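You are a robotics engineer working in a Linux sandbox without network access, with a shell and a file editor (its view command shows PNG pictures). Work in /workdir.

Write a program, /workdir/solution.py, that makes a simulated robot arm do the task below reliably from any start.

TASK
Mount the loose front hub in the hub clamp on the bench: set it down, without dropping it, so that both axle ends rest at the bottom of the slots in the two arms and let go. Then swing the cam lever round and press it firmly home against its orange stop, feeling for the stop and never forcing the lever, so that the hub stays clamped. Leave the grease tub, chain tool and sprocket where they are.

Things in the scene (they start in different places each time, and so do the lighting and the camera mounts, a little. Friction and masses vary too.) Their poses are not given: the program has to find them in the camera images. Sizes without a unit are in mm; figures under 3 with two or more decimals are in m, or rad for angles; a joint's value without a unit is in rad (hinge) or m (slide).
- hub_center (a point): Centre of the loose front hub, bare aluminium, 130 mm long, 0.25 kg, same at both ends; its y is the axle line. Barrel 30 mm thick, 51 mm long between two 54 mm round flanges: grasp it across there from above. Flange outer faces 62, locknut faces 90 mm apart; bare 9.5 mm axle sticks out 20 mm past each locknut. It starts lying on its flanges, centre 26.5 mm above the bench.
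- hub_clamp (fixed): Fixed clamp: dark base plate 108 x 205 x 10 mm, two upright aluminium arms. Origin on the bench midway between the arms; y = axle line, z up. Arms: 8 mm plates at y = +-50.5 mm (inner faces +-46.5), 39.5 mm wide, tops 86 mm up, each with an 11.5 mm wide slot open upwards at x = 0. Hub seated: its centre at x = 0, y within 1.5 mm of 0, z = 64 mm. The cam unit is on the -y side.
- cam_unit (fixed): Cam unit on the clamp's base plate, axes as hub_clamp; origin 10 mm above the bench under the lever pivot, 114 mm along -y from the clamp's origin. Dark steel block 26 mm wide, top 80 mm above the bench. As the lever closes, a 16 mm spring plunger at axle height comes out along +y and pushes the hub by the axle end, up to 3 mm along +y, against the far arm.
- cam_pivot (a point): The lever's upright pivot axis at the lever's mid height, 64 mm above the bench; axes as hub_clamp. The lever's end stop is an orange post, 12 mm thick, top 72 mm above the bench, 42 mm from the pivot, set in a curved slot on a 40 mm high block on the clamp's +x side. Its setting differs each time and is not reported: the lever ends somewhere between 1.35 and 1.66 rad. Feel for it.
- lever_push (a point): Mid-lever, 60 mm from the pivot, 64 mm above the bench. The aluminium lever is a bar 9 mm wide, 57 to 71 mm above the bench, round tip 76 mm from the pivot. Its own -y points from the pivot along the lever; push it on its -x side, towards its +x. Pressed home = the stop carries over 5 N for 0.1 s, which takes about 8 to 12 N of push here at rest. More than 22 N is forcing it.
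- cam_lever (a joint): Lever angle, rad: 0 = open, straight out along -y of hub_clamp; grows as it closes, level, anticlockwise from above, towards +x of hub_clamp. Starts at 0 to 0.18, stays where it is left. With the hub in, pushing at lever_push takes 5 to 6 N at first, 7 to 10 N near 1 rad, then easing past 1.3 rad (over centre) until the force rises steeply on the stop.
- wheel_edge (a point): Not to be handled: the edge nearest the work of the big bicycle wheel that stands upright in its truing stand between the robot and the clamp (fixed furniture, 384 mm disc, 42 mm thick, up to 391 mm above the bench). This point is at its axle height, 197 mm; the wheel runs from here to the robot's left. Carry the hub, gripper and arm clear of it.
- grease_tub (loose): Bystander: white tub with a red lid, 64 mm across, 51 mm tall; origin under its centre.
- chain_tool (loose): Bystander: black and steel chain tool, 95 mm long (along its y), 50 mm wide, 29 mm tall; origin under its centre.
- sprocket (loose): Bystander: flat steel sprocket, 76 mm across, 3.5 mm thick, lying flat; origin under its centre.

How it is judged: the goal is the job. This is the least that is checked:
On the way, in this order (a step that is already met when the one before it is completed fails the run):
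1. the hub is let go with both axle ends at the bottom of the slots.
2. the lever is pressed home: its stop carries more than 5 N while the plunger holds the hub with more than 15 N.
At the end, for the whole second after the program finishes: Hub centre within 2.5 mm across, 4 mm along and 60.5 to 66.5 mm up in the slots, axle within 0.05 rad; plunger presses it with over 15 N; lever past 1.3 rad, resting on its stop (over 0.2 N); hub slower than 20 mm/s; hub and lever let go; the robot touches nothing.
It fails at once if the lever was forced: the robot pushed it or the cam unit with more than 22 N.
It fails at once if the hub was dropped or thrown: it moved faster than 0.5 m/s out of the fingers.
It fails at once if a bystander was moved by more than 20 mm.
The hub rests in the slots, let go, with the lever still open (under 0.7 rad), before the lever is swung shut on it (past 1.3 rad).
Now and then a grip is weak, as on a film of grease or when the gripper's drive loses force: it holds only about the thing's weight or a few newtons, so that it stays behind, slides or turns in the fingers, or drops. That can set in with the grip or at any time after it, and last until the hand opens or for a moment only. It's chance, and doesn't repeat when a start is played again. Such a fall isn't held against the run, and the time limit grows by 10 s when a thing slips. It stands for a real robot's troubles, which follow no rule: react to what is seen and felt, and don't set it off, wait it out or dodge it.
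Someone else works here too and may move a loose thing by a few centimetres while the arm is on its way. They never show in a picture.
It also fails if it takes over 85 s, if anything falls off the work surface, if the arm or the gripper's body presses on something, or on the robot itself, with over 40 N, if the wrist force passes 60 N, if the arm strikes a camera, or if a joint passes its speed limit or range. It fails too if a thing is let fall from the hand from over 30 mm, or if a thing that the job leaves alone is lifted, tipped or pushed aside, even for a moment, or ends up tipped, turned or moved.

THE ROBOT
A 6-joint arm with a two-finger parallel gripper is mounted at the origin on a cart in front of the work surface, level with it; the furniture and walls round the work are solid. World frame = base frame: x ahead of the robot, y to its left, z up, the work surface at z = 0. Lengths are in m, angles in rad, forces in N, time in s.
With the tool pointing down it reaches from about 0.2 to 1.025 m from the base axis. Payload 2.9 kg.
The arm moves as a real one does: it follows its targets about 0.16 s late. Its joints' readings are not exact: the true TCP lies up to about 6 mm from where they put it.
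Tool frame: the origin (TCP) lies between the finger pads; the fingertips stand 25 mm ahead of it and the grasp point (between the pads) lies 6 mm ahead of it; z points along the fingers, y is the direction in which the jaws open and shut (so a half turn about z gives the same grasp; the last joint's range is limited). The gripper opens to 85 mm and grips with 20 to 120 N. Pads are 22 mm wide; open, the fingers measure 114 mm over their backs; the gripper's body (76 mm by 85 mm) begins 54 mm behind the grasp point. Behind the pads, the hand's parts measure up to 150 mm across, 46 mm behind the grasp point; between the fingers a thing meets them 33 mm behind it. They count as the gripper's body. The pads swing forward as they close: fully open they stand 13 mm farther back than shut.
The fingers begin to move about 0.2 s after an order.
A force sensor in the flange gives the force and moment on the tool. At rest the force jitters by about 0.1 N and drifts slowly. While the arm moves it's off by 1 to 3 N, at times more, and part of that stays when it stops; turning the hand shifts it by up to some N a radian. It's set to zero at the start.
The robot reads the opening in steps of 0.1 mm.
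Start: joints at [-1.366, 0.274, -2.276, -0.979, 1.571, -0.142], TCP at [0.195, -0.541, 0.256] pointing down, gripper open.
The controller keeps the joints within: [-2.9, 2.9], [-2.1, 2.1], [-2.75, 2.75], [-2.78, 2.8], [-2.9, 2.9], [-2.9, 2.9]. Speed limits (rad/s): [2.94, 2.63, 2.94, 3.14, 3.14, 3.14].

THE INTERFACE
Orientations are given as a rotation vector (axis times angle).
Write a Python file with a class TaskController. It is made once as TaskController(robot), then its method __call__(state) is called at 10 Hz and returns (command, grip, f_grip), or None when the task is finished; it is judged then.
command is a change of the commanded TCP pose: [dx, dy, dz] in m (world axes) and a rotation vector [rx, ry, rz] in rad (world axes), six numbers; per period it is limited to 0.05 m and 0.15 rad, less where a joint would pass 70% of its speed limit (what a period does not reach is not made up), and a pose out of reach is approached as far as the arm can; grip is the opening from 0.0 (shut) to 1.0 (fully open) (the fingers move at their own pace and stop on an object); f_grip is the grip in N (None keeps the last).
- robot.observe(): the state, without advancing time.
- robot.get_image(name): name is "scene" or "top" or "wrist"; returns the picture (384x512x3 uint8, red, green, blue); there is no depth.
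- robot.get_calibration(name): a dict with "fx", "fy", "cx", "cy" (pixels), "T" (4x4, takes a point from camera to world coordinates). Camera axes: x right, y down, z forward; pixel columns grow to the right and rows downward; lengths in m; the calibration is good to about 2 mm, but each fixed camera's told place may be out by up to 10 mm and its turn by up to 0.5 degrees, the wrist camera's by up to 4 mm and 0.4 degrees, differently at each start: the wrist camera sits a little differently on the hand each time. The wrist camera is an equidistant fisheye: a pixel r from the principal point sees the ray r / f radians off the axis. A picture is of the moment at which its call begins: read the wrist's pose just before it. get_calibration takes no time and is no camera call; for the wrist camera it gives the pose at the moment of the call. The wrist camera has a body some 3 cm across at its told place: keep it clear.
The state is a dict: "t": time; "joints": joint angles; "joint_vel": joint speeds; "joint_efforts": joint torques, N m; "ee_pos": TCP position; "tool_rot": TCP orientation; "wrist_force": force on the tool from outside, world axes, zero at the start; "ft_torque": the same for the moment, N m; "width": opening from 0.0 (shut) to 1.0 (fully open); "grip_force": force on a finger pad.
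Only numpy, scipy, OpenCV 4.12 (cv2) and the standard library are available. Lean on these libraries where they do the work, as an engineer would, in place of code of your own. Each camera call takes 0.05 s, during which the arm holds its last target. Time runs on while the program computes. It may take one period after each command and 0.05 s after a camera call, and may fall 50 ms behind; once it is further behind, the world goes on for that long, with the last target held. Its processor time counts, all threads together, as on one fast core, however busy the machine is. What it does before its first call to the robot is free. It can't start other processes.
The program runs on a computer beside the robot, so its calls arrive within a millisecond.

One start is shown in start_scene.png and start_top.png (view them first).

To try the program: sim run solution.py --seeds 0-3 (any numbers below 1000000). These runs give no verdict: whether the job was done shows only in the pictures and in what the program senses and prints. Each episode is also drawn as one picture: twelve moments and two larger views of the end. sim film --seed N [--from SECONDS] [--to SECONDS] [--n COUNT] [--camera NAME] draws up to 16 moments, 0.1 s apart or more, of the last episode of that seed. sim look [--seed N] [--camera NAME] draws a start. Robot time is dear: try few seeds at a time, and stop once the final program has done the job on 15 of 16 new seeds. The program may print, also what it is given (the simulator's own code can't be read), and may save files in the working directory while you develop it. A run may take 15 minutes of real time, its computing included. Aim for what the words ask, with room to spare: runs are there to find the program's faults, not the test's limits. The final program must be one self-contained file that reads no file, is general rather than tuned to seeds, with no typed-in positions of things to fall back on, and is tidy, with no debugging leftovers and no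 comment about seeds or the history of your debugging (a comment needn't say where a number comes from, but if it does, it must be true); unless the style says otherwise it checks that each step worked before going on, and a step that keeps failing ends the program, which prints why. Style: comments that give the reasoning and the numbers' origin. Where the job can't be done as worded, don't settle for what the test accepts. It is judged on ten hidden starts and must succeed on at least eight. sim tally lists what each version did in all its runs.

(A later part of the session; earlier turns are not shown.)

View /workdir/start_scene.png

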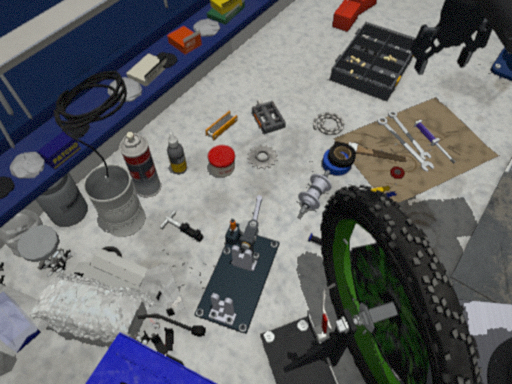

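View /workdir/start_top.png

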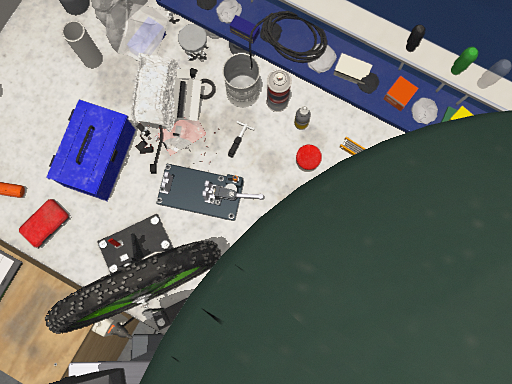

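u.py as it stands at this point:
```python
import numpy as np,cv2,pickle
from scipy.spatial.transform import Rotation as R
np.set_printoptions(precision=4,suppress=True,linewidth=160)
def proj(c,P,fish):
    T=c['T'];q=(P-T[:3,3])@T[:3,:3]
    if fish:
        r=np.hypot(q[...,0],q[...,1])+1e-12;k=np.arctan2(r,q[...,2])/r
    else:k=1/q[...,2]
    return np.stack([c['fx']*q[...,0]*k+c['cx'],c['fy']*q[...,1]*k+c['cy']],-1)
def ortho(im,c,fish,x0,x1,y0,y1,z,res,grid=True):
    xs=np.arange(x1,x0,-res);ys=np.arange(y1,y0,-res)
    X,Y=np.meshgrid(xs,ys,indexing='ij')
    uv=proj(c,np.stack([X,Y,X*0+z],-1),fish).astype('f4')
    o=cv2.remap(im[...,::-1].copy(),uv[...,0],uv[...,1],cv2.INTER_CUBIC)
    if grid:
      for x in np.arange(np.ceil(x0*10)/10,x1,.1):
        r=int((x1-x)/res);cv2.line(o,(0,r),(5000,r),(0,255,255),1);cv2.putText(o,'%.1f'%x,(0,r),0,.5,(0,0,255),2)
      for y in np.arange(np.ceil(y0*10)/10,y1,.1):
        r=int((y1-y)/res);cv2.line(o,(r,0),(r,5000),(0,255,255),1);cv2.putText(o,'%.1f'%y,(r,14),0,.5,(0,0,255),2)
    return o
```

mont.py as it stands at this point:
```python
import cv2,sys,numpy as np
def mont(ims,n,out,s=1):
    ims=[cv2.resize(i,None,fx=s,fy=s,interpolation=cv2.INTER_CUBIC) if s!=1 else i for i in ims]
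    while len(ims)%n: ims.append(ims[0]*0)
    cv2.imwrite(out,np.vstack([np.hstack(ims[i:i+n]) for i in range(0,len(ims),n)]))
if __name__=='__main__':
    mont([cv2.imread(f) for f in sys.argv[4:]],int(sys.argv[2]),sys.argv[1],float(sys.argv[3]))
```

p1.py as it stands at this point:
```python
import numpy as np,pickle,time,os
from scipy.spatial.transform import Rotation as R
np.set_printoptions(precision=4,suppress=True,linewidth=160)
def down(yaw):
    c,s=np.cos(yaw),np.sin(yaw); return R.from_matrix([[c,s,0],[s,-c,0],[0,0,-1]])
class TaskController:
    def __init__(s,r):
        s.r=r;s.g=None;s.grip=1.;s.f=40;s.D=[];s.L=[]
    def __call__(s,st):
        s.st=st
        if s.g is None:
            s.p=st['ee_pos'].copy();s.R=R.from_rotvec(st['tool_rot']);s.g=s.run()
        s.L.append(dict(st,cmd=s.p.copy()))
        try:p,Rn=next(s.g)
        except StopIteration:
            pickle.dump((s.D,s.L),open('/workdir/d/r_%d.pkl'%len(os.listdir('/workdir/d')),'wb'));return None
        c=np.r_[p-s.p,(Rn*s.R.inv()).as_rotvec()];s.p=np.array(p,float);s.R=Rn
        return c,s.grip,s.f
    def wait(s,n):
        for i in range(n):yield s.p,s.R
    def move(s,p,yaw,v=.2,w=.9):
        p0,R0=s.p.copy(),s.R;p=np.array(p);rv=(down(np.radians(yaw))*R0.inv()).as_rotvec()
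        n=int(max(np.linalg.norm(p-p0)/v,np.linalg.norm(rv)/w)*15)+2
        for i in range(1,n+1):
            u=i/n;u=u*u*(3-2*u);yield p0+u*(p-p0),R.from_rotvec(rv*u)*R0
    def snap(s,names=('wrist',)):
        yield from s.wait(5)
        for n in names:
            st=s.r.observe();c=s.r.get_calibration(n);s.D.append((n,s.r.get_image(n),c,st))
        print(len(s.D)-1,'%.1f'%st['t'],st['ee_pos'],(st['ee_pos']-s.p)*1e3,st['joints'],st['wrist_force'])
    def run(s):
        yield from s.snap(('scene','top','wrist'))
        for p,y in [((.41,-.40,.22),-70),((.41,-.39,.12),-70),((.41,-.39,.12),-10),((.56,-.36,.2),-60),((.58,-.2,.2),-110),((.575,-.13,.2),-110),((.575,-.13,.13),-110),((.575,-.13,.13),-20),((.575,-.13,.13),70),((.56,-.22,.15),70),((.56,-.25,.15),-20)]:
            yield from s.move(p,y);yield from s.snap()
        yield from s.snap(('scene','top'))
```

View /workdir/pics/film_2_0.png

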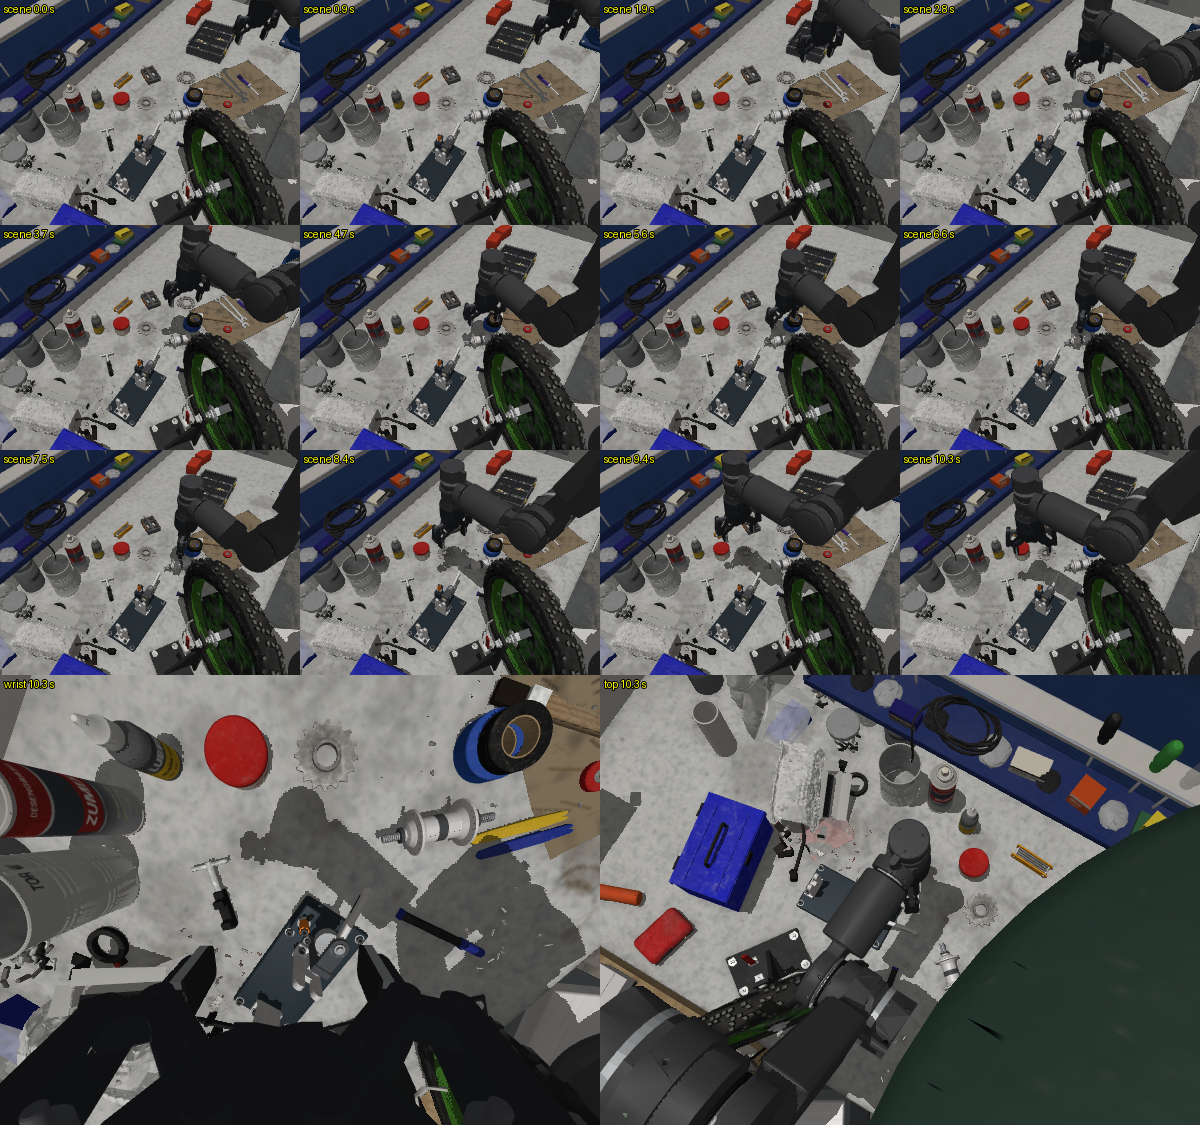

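```bash
cd /workdir; sim film --seed 0 --from 4.6 --to 10.3 --n 4 --camera top; sim film --seed 0 --from 4.6 --to 10.3 --n 4 --camera scene;  sim film --seed 0 --from 3.2 --to 7.2 --n 4 --camera wrist; sim look --camera x
```

```text
picture: /workdir/pics/part_0_0.png
picture: /workdir/pics/part_1_0.png
picture: /workdir/pics/part_2_0.png
refused: cameras: scene, top, wrist
```

View /workdir/pics/part_0_0.png

View /workdir/pics/part_1_0.png

View /workdir/pics/part_2_0.png

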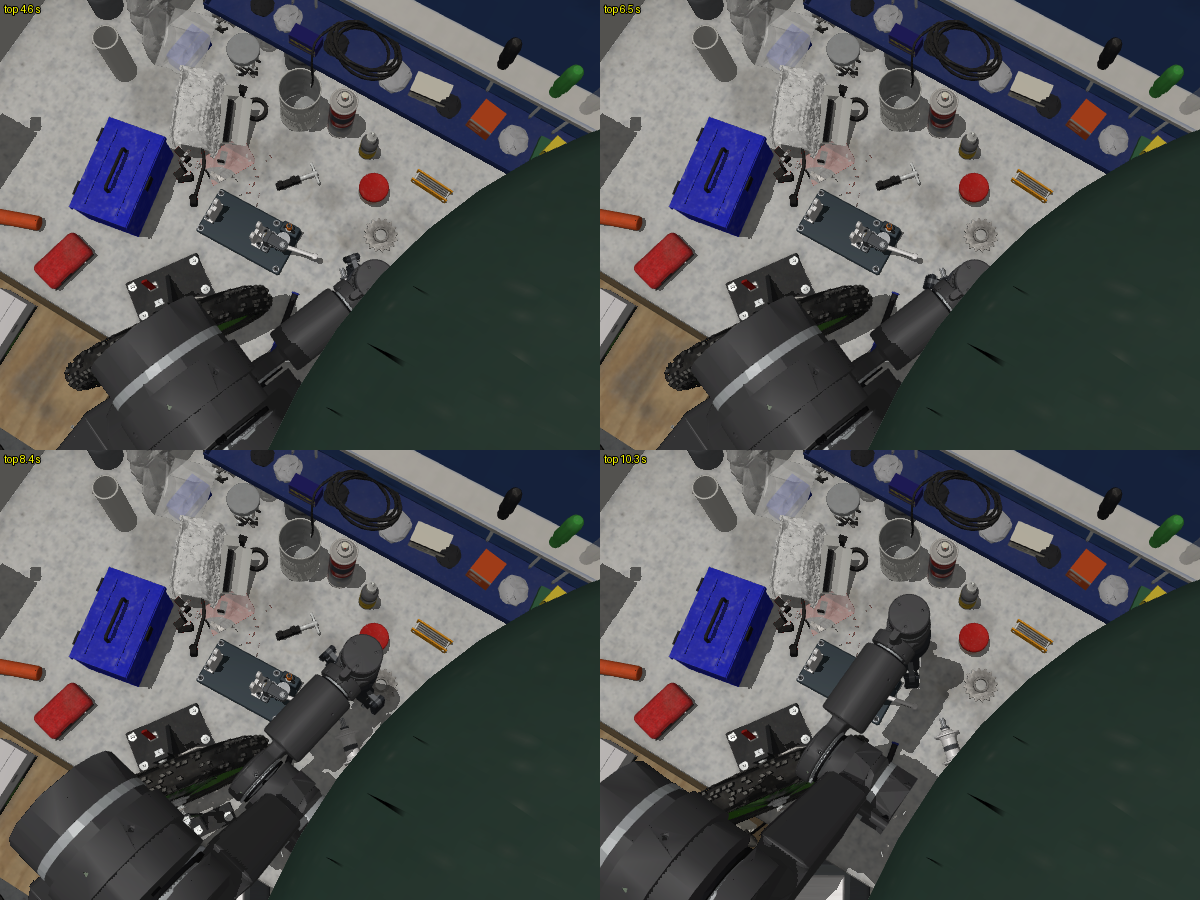

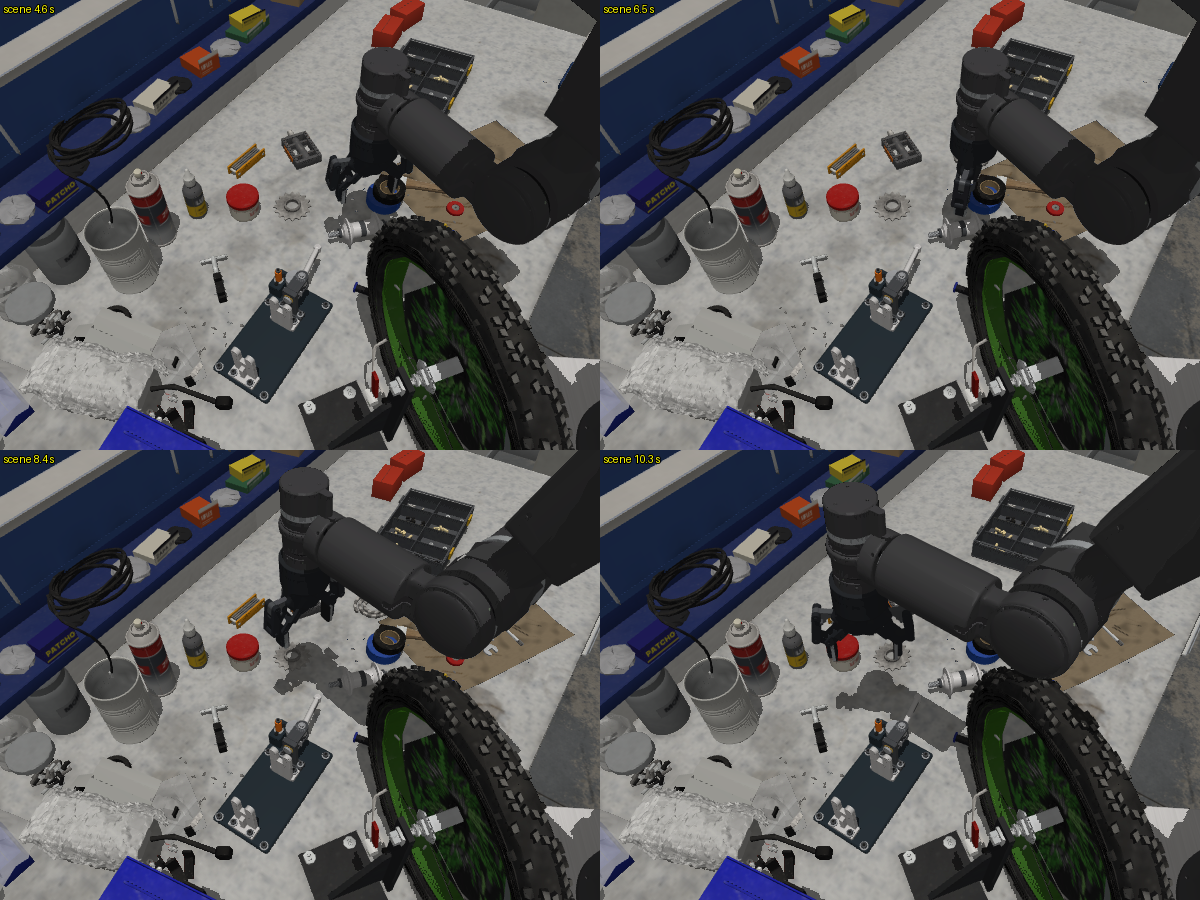

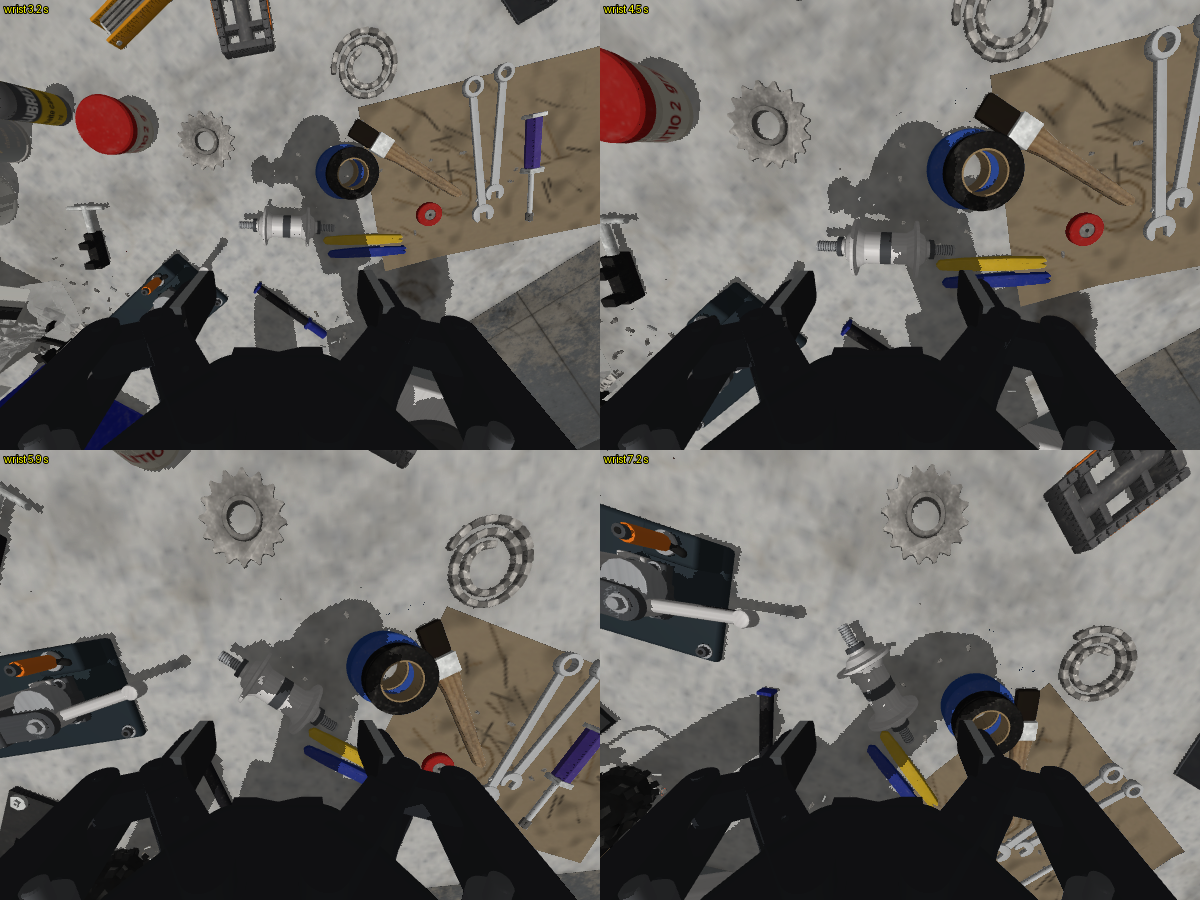

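```bash
cd /workdir; python3 - <<'E'
s=open('base.txt').read()
s=s.replace("def down(yaw):\n    c,s=np.cos(yaw),np.sin(yaw); return R.from_matrix([[c,s,0],[s,-c,0],[0,0,-1]])",
"def down(yaw,tilt=0,az=0):\n    yaw,tilt,az=np.radians([yaw,tilt,az]);c,s=np.cos(yaw),np.sin(yaw); return R.from_rotvec(tilt*np.array([-np.sin(az),np.cos(az),0]))*R.from_matrix([[c,s,0],[s,-c,0],[0,0,-1]])")
s=s.replace("down(np.radians(yaw))","down(*yaw)").replace("s.D=[];","s.D=[];s.fn='/workdir/d/r_%d.pkl'%len(os.listdir('/workdir/d'));")
s=s.replace("pickle.dump((s.D,s.L),open('/workdir/d/r_%d.pkl'%len(os.listdir('/workdir/d')),'wb'));return None","s.save();return None")
s=s.replace("        print(len(s.D)-1","        s.save();print(len(s.D)-1")
s+="    def save(s):pickle.dump((s.D,s.L),open(s.fn,'wb'))\n"
open('base.txt','w').write(s)
E
cat base.txt > p1.py; cat >> p1.py <<'E'
    def run(s):
        yield from s.snap(('scene','top','wrist'))
        for p,y in [((.41,-.42,.2),(-70,)),((.41,-.40,.11),(-70,)),((.41,-.39,.11),(10,)),((.42,-.40,.2),(-70,20,-90)),((.55,-.36,.2),(-110,35,-27)),((.6,-.17,.2),(-117,35,-27)),((.6,-.14,.15),(-117,35,-27)),((.575,-.125,.125),(-117,40,-27)),((.62,-.14,.17),(-27,40,-27)),((.62,-.18,.17),(63,40,-27)),((.575,-.125,.125),(63,40,-27)),((.56,-.25,.15),(63,40,-27))]:
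            yield from s.move(p,y);yield from s.snap(('scene','top','wrist'))
E
sim run p1.py --seeds 0; ls d
```

```text
seed 0: ran (29.35 s)
  peaks (forces smoothed over 0.04 s; joint_speed as a share of its limit): {'wrist_N': 1.29, 'joint_speed': 0.29}
  printed:
    2 0.6 [ 0.1953 -0.5404  0.2558] [-0.0015  0.0039 -0.0032] [-1.3663  0.2743 -2.2762 -0.9785  1.5708 -0.1423] [-0.0251 -0.1719  0.05  ]
    5 3.2 [ 0.4099 -0.4205  0.2006] [-0.1199 -0.5298  0.602 ] [-0.9375  0.4325 -2.2917 -1.1546  1.5708  0.2849] [-0.2157 -0.207  -0.1555]
    8 4.7 [ 0.4103 -0.4003  0.1102] [ 0.2522 -0.3362  0.1658] [-0.9159  0.6836 -2.3561 -1.4696  1.5708  0.3058] [-0.2869  0.0322 -0.033 ]
    11 7.8 [ 0.4097 -0.3906  0.1105] [-0.2512 -0.602   0.5083] [-0.9056  0.6804 -2.3758 -1.4862  1.5696 -1.08  ] [-10.5891  -5.8485  -0.6501]
    14 11.0 [ 0.42   -0.4003  0.2005] [ 0.0475 -0.2641  0.5461] [-0.9704  0.3744 -2.1022 -0.6153  1.7648  0.2227] [0.1203 0.3252 2.9151]
    17 13.3 [ 0.55   -0.3604  0.2008] [-0.0289 -0.39    0.8348] [-0.6693  0.6038 -1.5316  0.0364  1.4571  1.2859] [ 4.1998 -3.0054 -1.5898]
    20 15.6 [ 0.6    -0.1707  0.2004] [-0.027  -0.6624  0.3919] [-0.4179  0.5409 -1.6413 -0.0009  1.6006  1.615 ] [ 4.5596 -4.5054 -2.4243]
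    23 16.9 [ 0.6002 -0.1403  0.1502] [ 0.1634 -0.2784  0.2091] [-0.3793  0.5955 -1.7161 -0.1314  1.6223  1.6461] [ 4.9948 -3.2179 -2.7016]
    26 17.9 [ 0.5746 -0.1252  0.1246] [-0.3515 -0.1529 -0.3775] [-0.3746  0.6224 -1.7366 -0.0907  1.6317  1.6461] [ 4.403  -3.6346 -3.2673]
    29 21.4 [ 0.6201 -0.1401  0.1705] [ 0.0847 -0.1424  0.4953] [-0.3716  0.637  -1.545   0.0834  1.6354  0.0766] [-6.3545 -1.6994  5.5771]
    32 24.8 [ 0.6201 -0.1802  0.1705] [ 0.0701 -0.2433  0.4556] [-0.4202  0.6582 -1.5032  0.1068  1.605  -1.5318] [ -9.7199 -13.6939   3.4921]
    35 26.2 [ 0.575  -0.1255  0.1253] [ 0.0231 -0.5492  0.3199] [-0.3755  0.6213 -1.7365 -0.0911  1.6331 -1.4976] [ -9.5498 -14.996    3.2573]
    38 28.0 [ 0.5599 -0.2499  0.1504] [-0.1139  0.1096  0.4361] [-0.539   0.6301 -1.6259  0.0122  1.5281 -1.6231] [ -9.685  -14.3983   3.3769]
seed 0 drawn, picture: /workdir/pics/film_3_0.png
1 run
p0_0.pkl
r_1.pkl
```

```bash
cd /workdir; cat > kin.py <<'E'
from u import *
from scipy.optimize import least_squares
D,L=pickle.load(open('d/r_1.pkl','rb'))
def fk(q,p):
    h,L2,L3,d5,off,Lt,a=p
    e=np.array([np.cos(q[0]),np.sin(q[0]),0]);n=np.array([-e[1],e[0],0]);z=np.array([0,0,1.])
    d=lambda t:e*np.sin(t)+z*np.cos(t)
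    S=z*h+a*e;E=S+L2*d(q[1]);W1=E+L3*d(q[1]-q[2])+off*n;W2=W1+d5*d(q[1]-q[2]+q[3])
    return S,E,W1,W2,n
def res(p):
    return np.concatenate([fk(l['joints'],p)[3]+p[5]*R.from_rotvec(l['tool_rot']).as_matrix()[:,2]-l['ee_pos'] for l in L])
r=least_squares(res,[.35,.45,.36,.24,.08,.2,0]);print(r.x,abs(r.fun).max())
from mont import mont
mont([d[1][...,::-1] for d in D[5::3]],3,'a.png')
ims=[]
for i in (6,7,15,16,24,25):
    n,im,c,st=D[i];im=cv2.resize(im[...,::-1],None,fx=1.5,fy=1.5)
    S,E,W1,W2,nn=fk(st['joints'],r.x)
    for P,rad in ((W1,.06),(W1-.12*nn,.06),(W2,.04),(st['ee_pos'],.005),(E,.08)):
        uv=proj(c,P,0)*1.5;k=1.5*c['fx']*rad/((P-c['T'][:3,3])@c['T'][:3,2])
        cv2.circle(im,tuple(uv.astype(int)),int(k),(0,255,255),1)
    ims.append(im)
mont(ims,2,'b.png')
E
python3 kin.py
```

View /workdir/a.png

View /workdir/b.png

```text
[ 0.3215  0.458   0.3667  0.2407  0.0815  0.2019 -0.    ] 1.0073608613936358e-11
```

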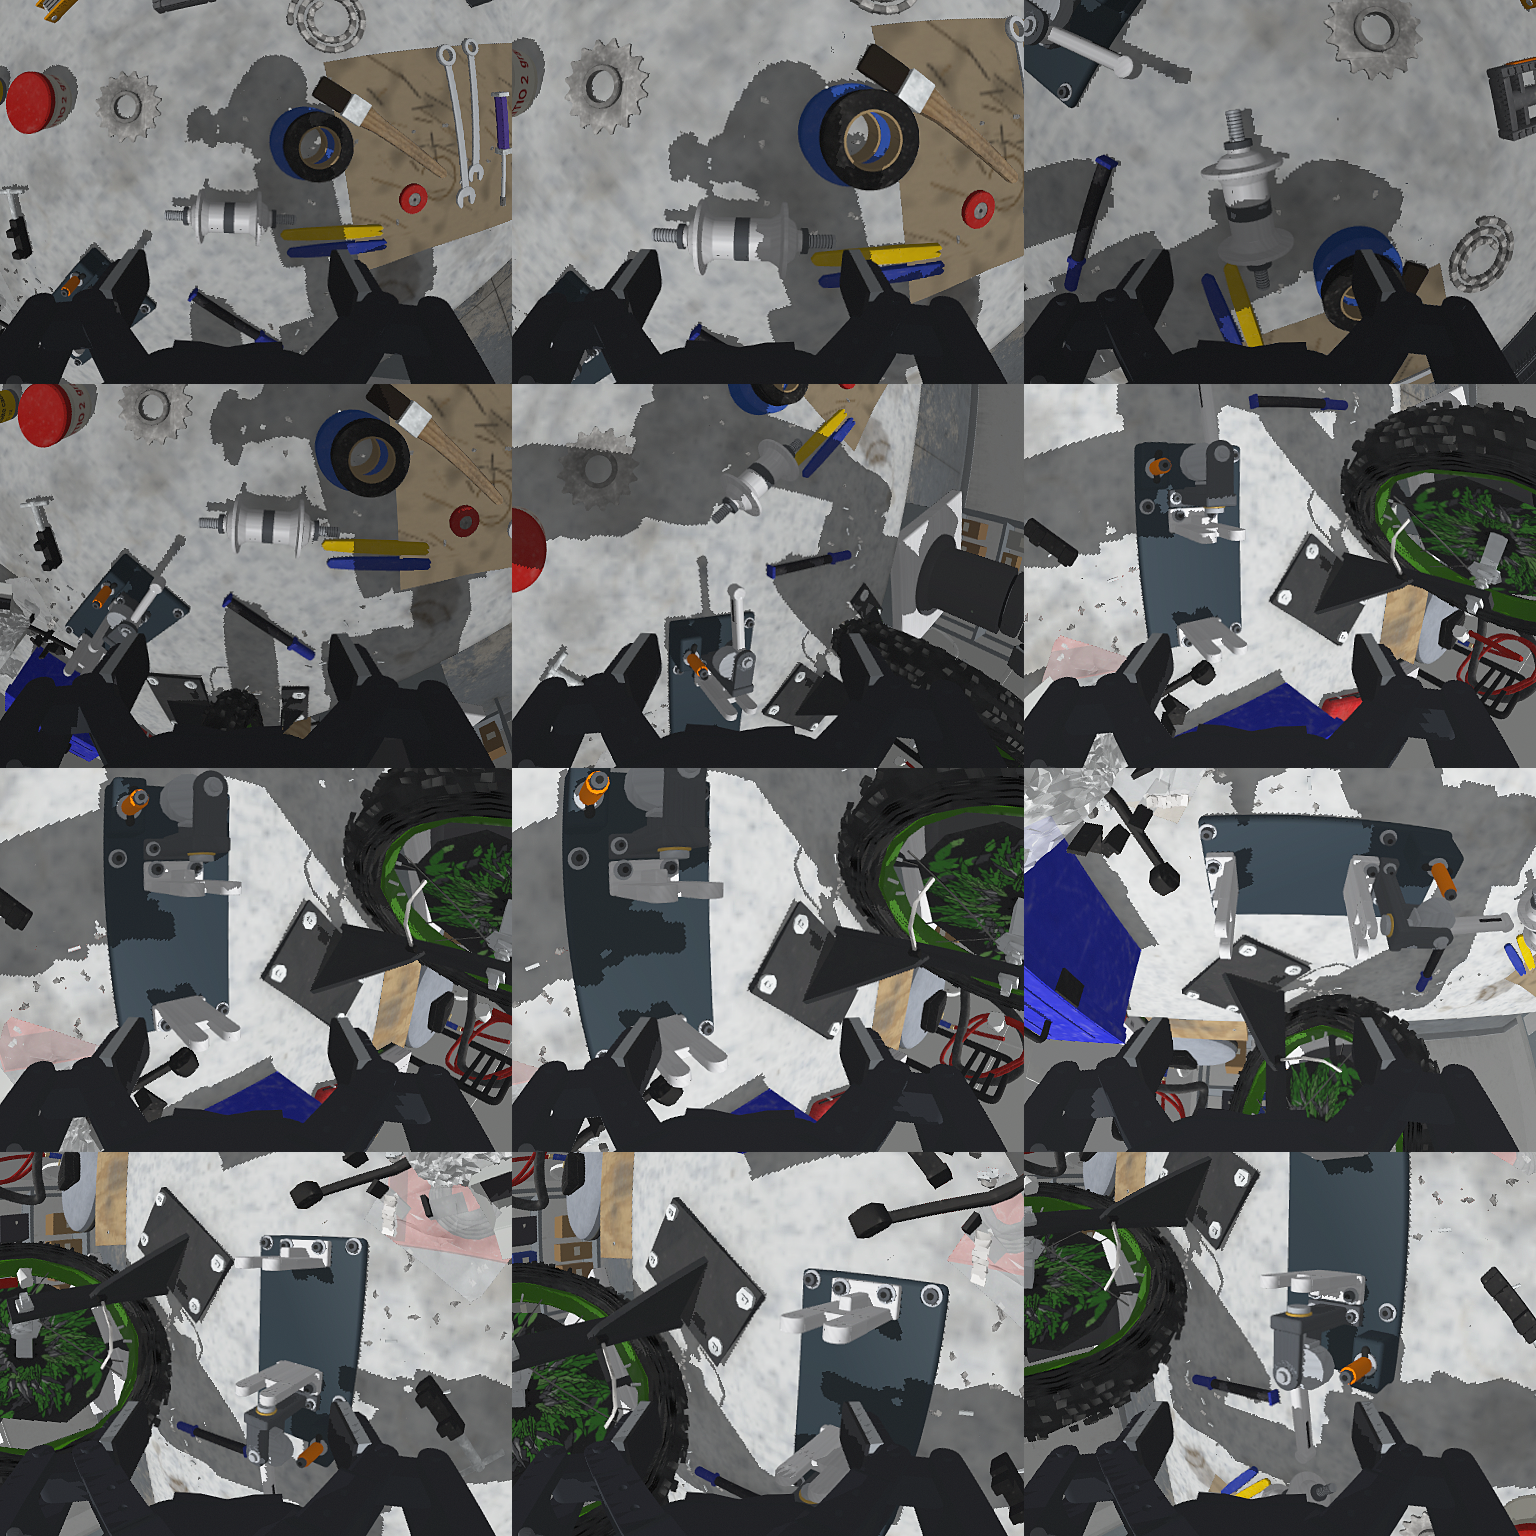

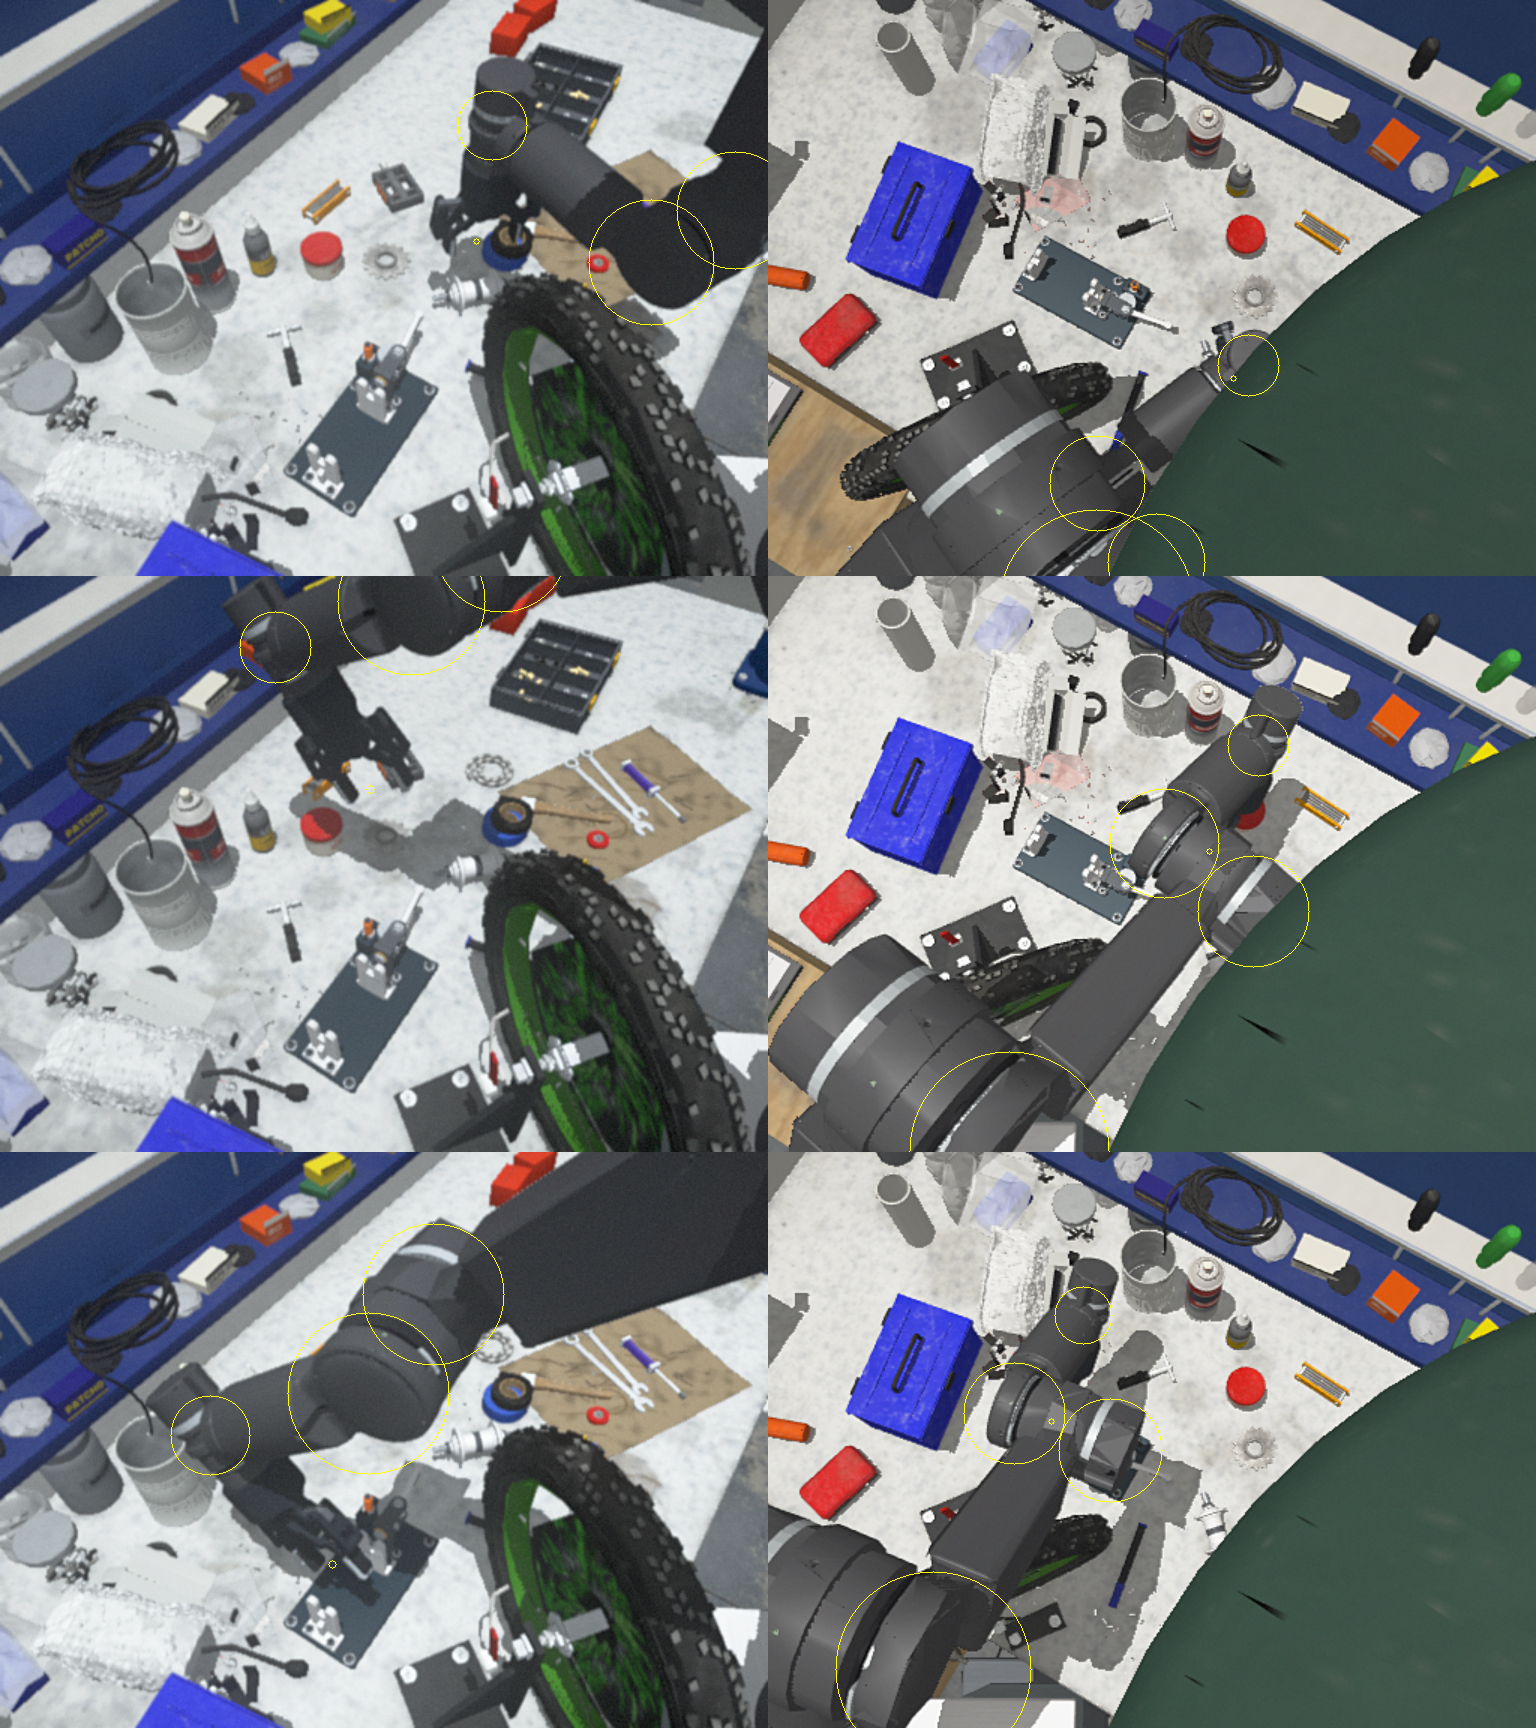

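```bash
cd /workdir; python3 -c "
from u import *
from mont import mont
D,L=pickle.load(open('d/r_1.pkl','rb'))
def cr(i,x,y,w=200):return D[i][1][y:y+w,x:x+w,::-1]
mont([cr(8,130,130),cr(11,130,100),cr(35,250,70),cr(26,30,0),cr(26,30,180),cr(38,200,100)],3,'a.png',3.2)
mont([cr(29,160,20),cr(29,312,20),cr(17,120,170),cr(20,90,40),cr(20,90,130),cr(23,80,0)],3,'b.png',3.2)
"
```

View /workdir/a.png

View /workdir/b.png

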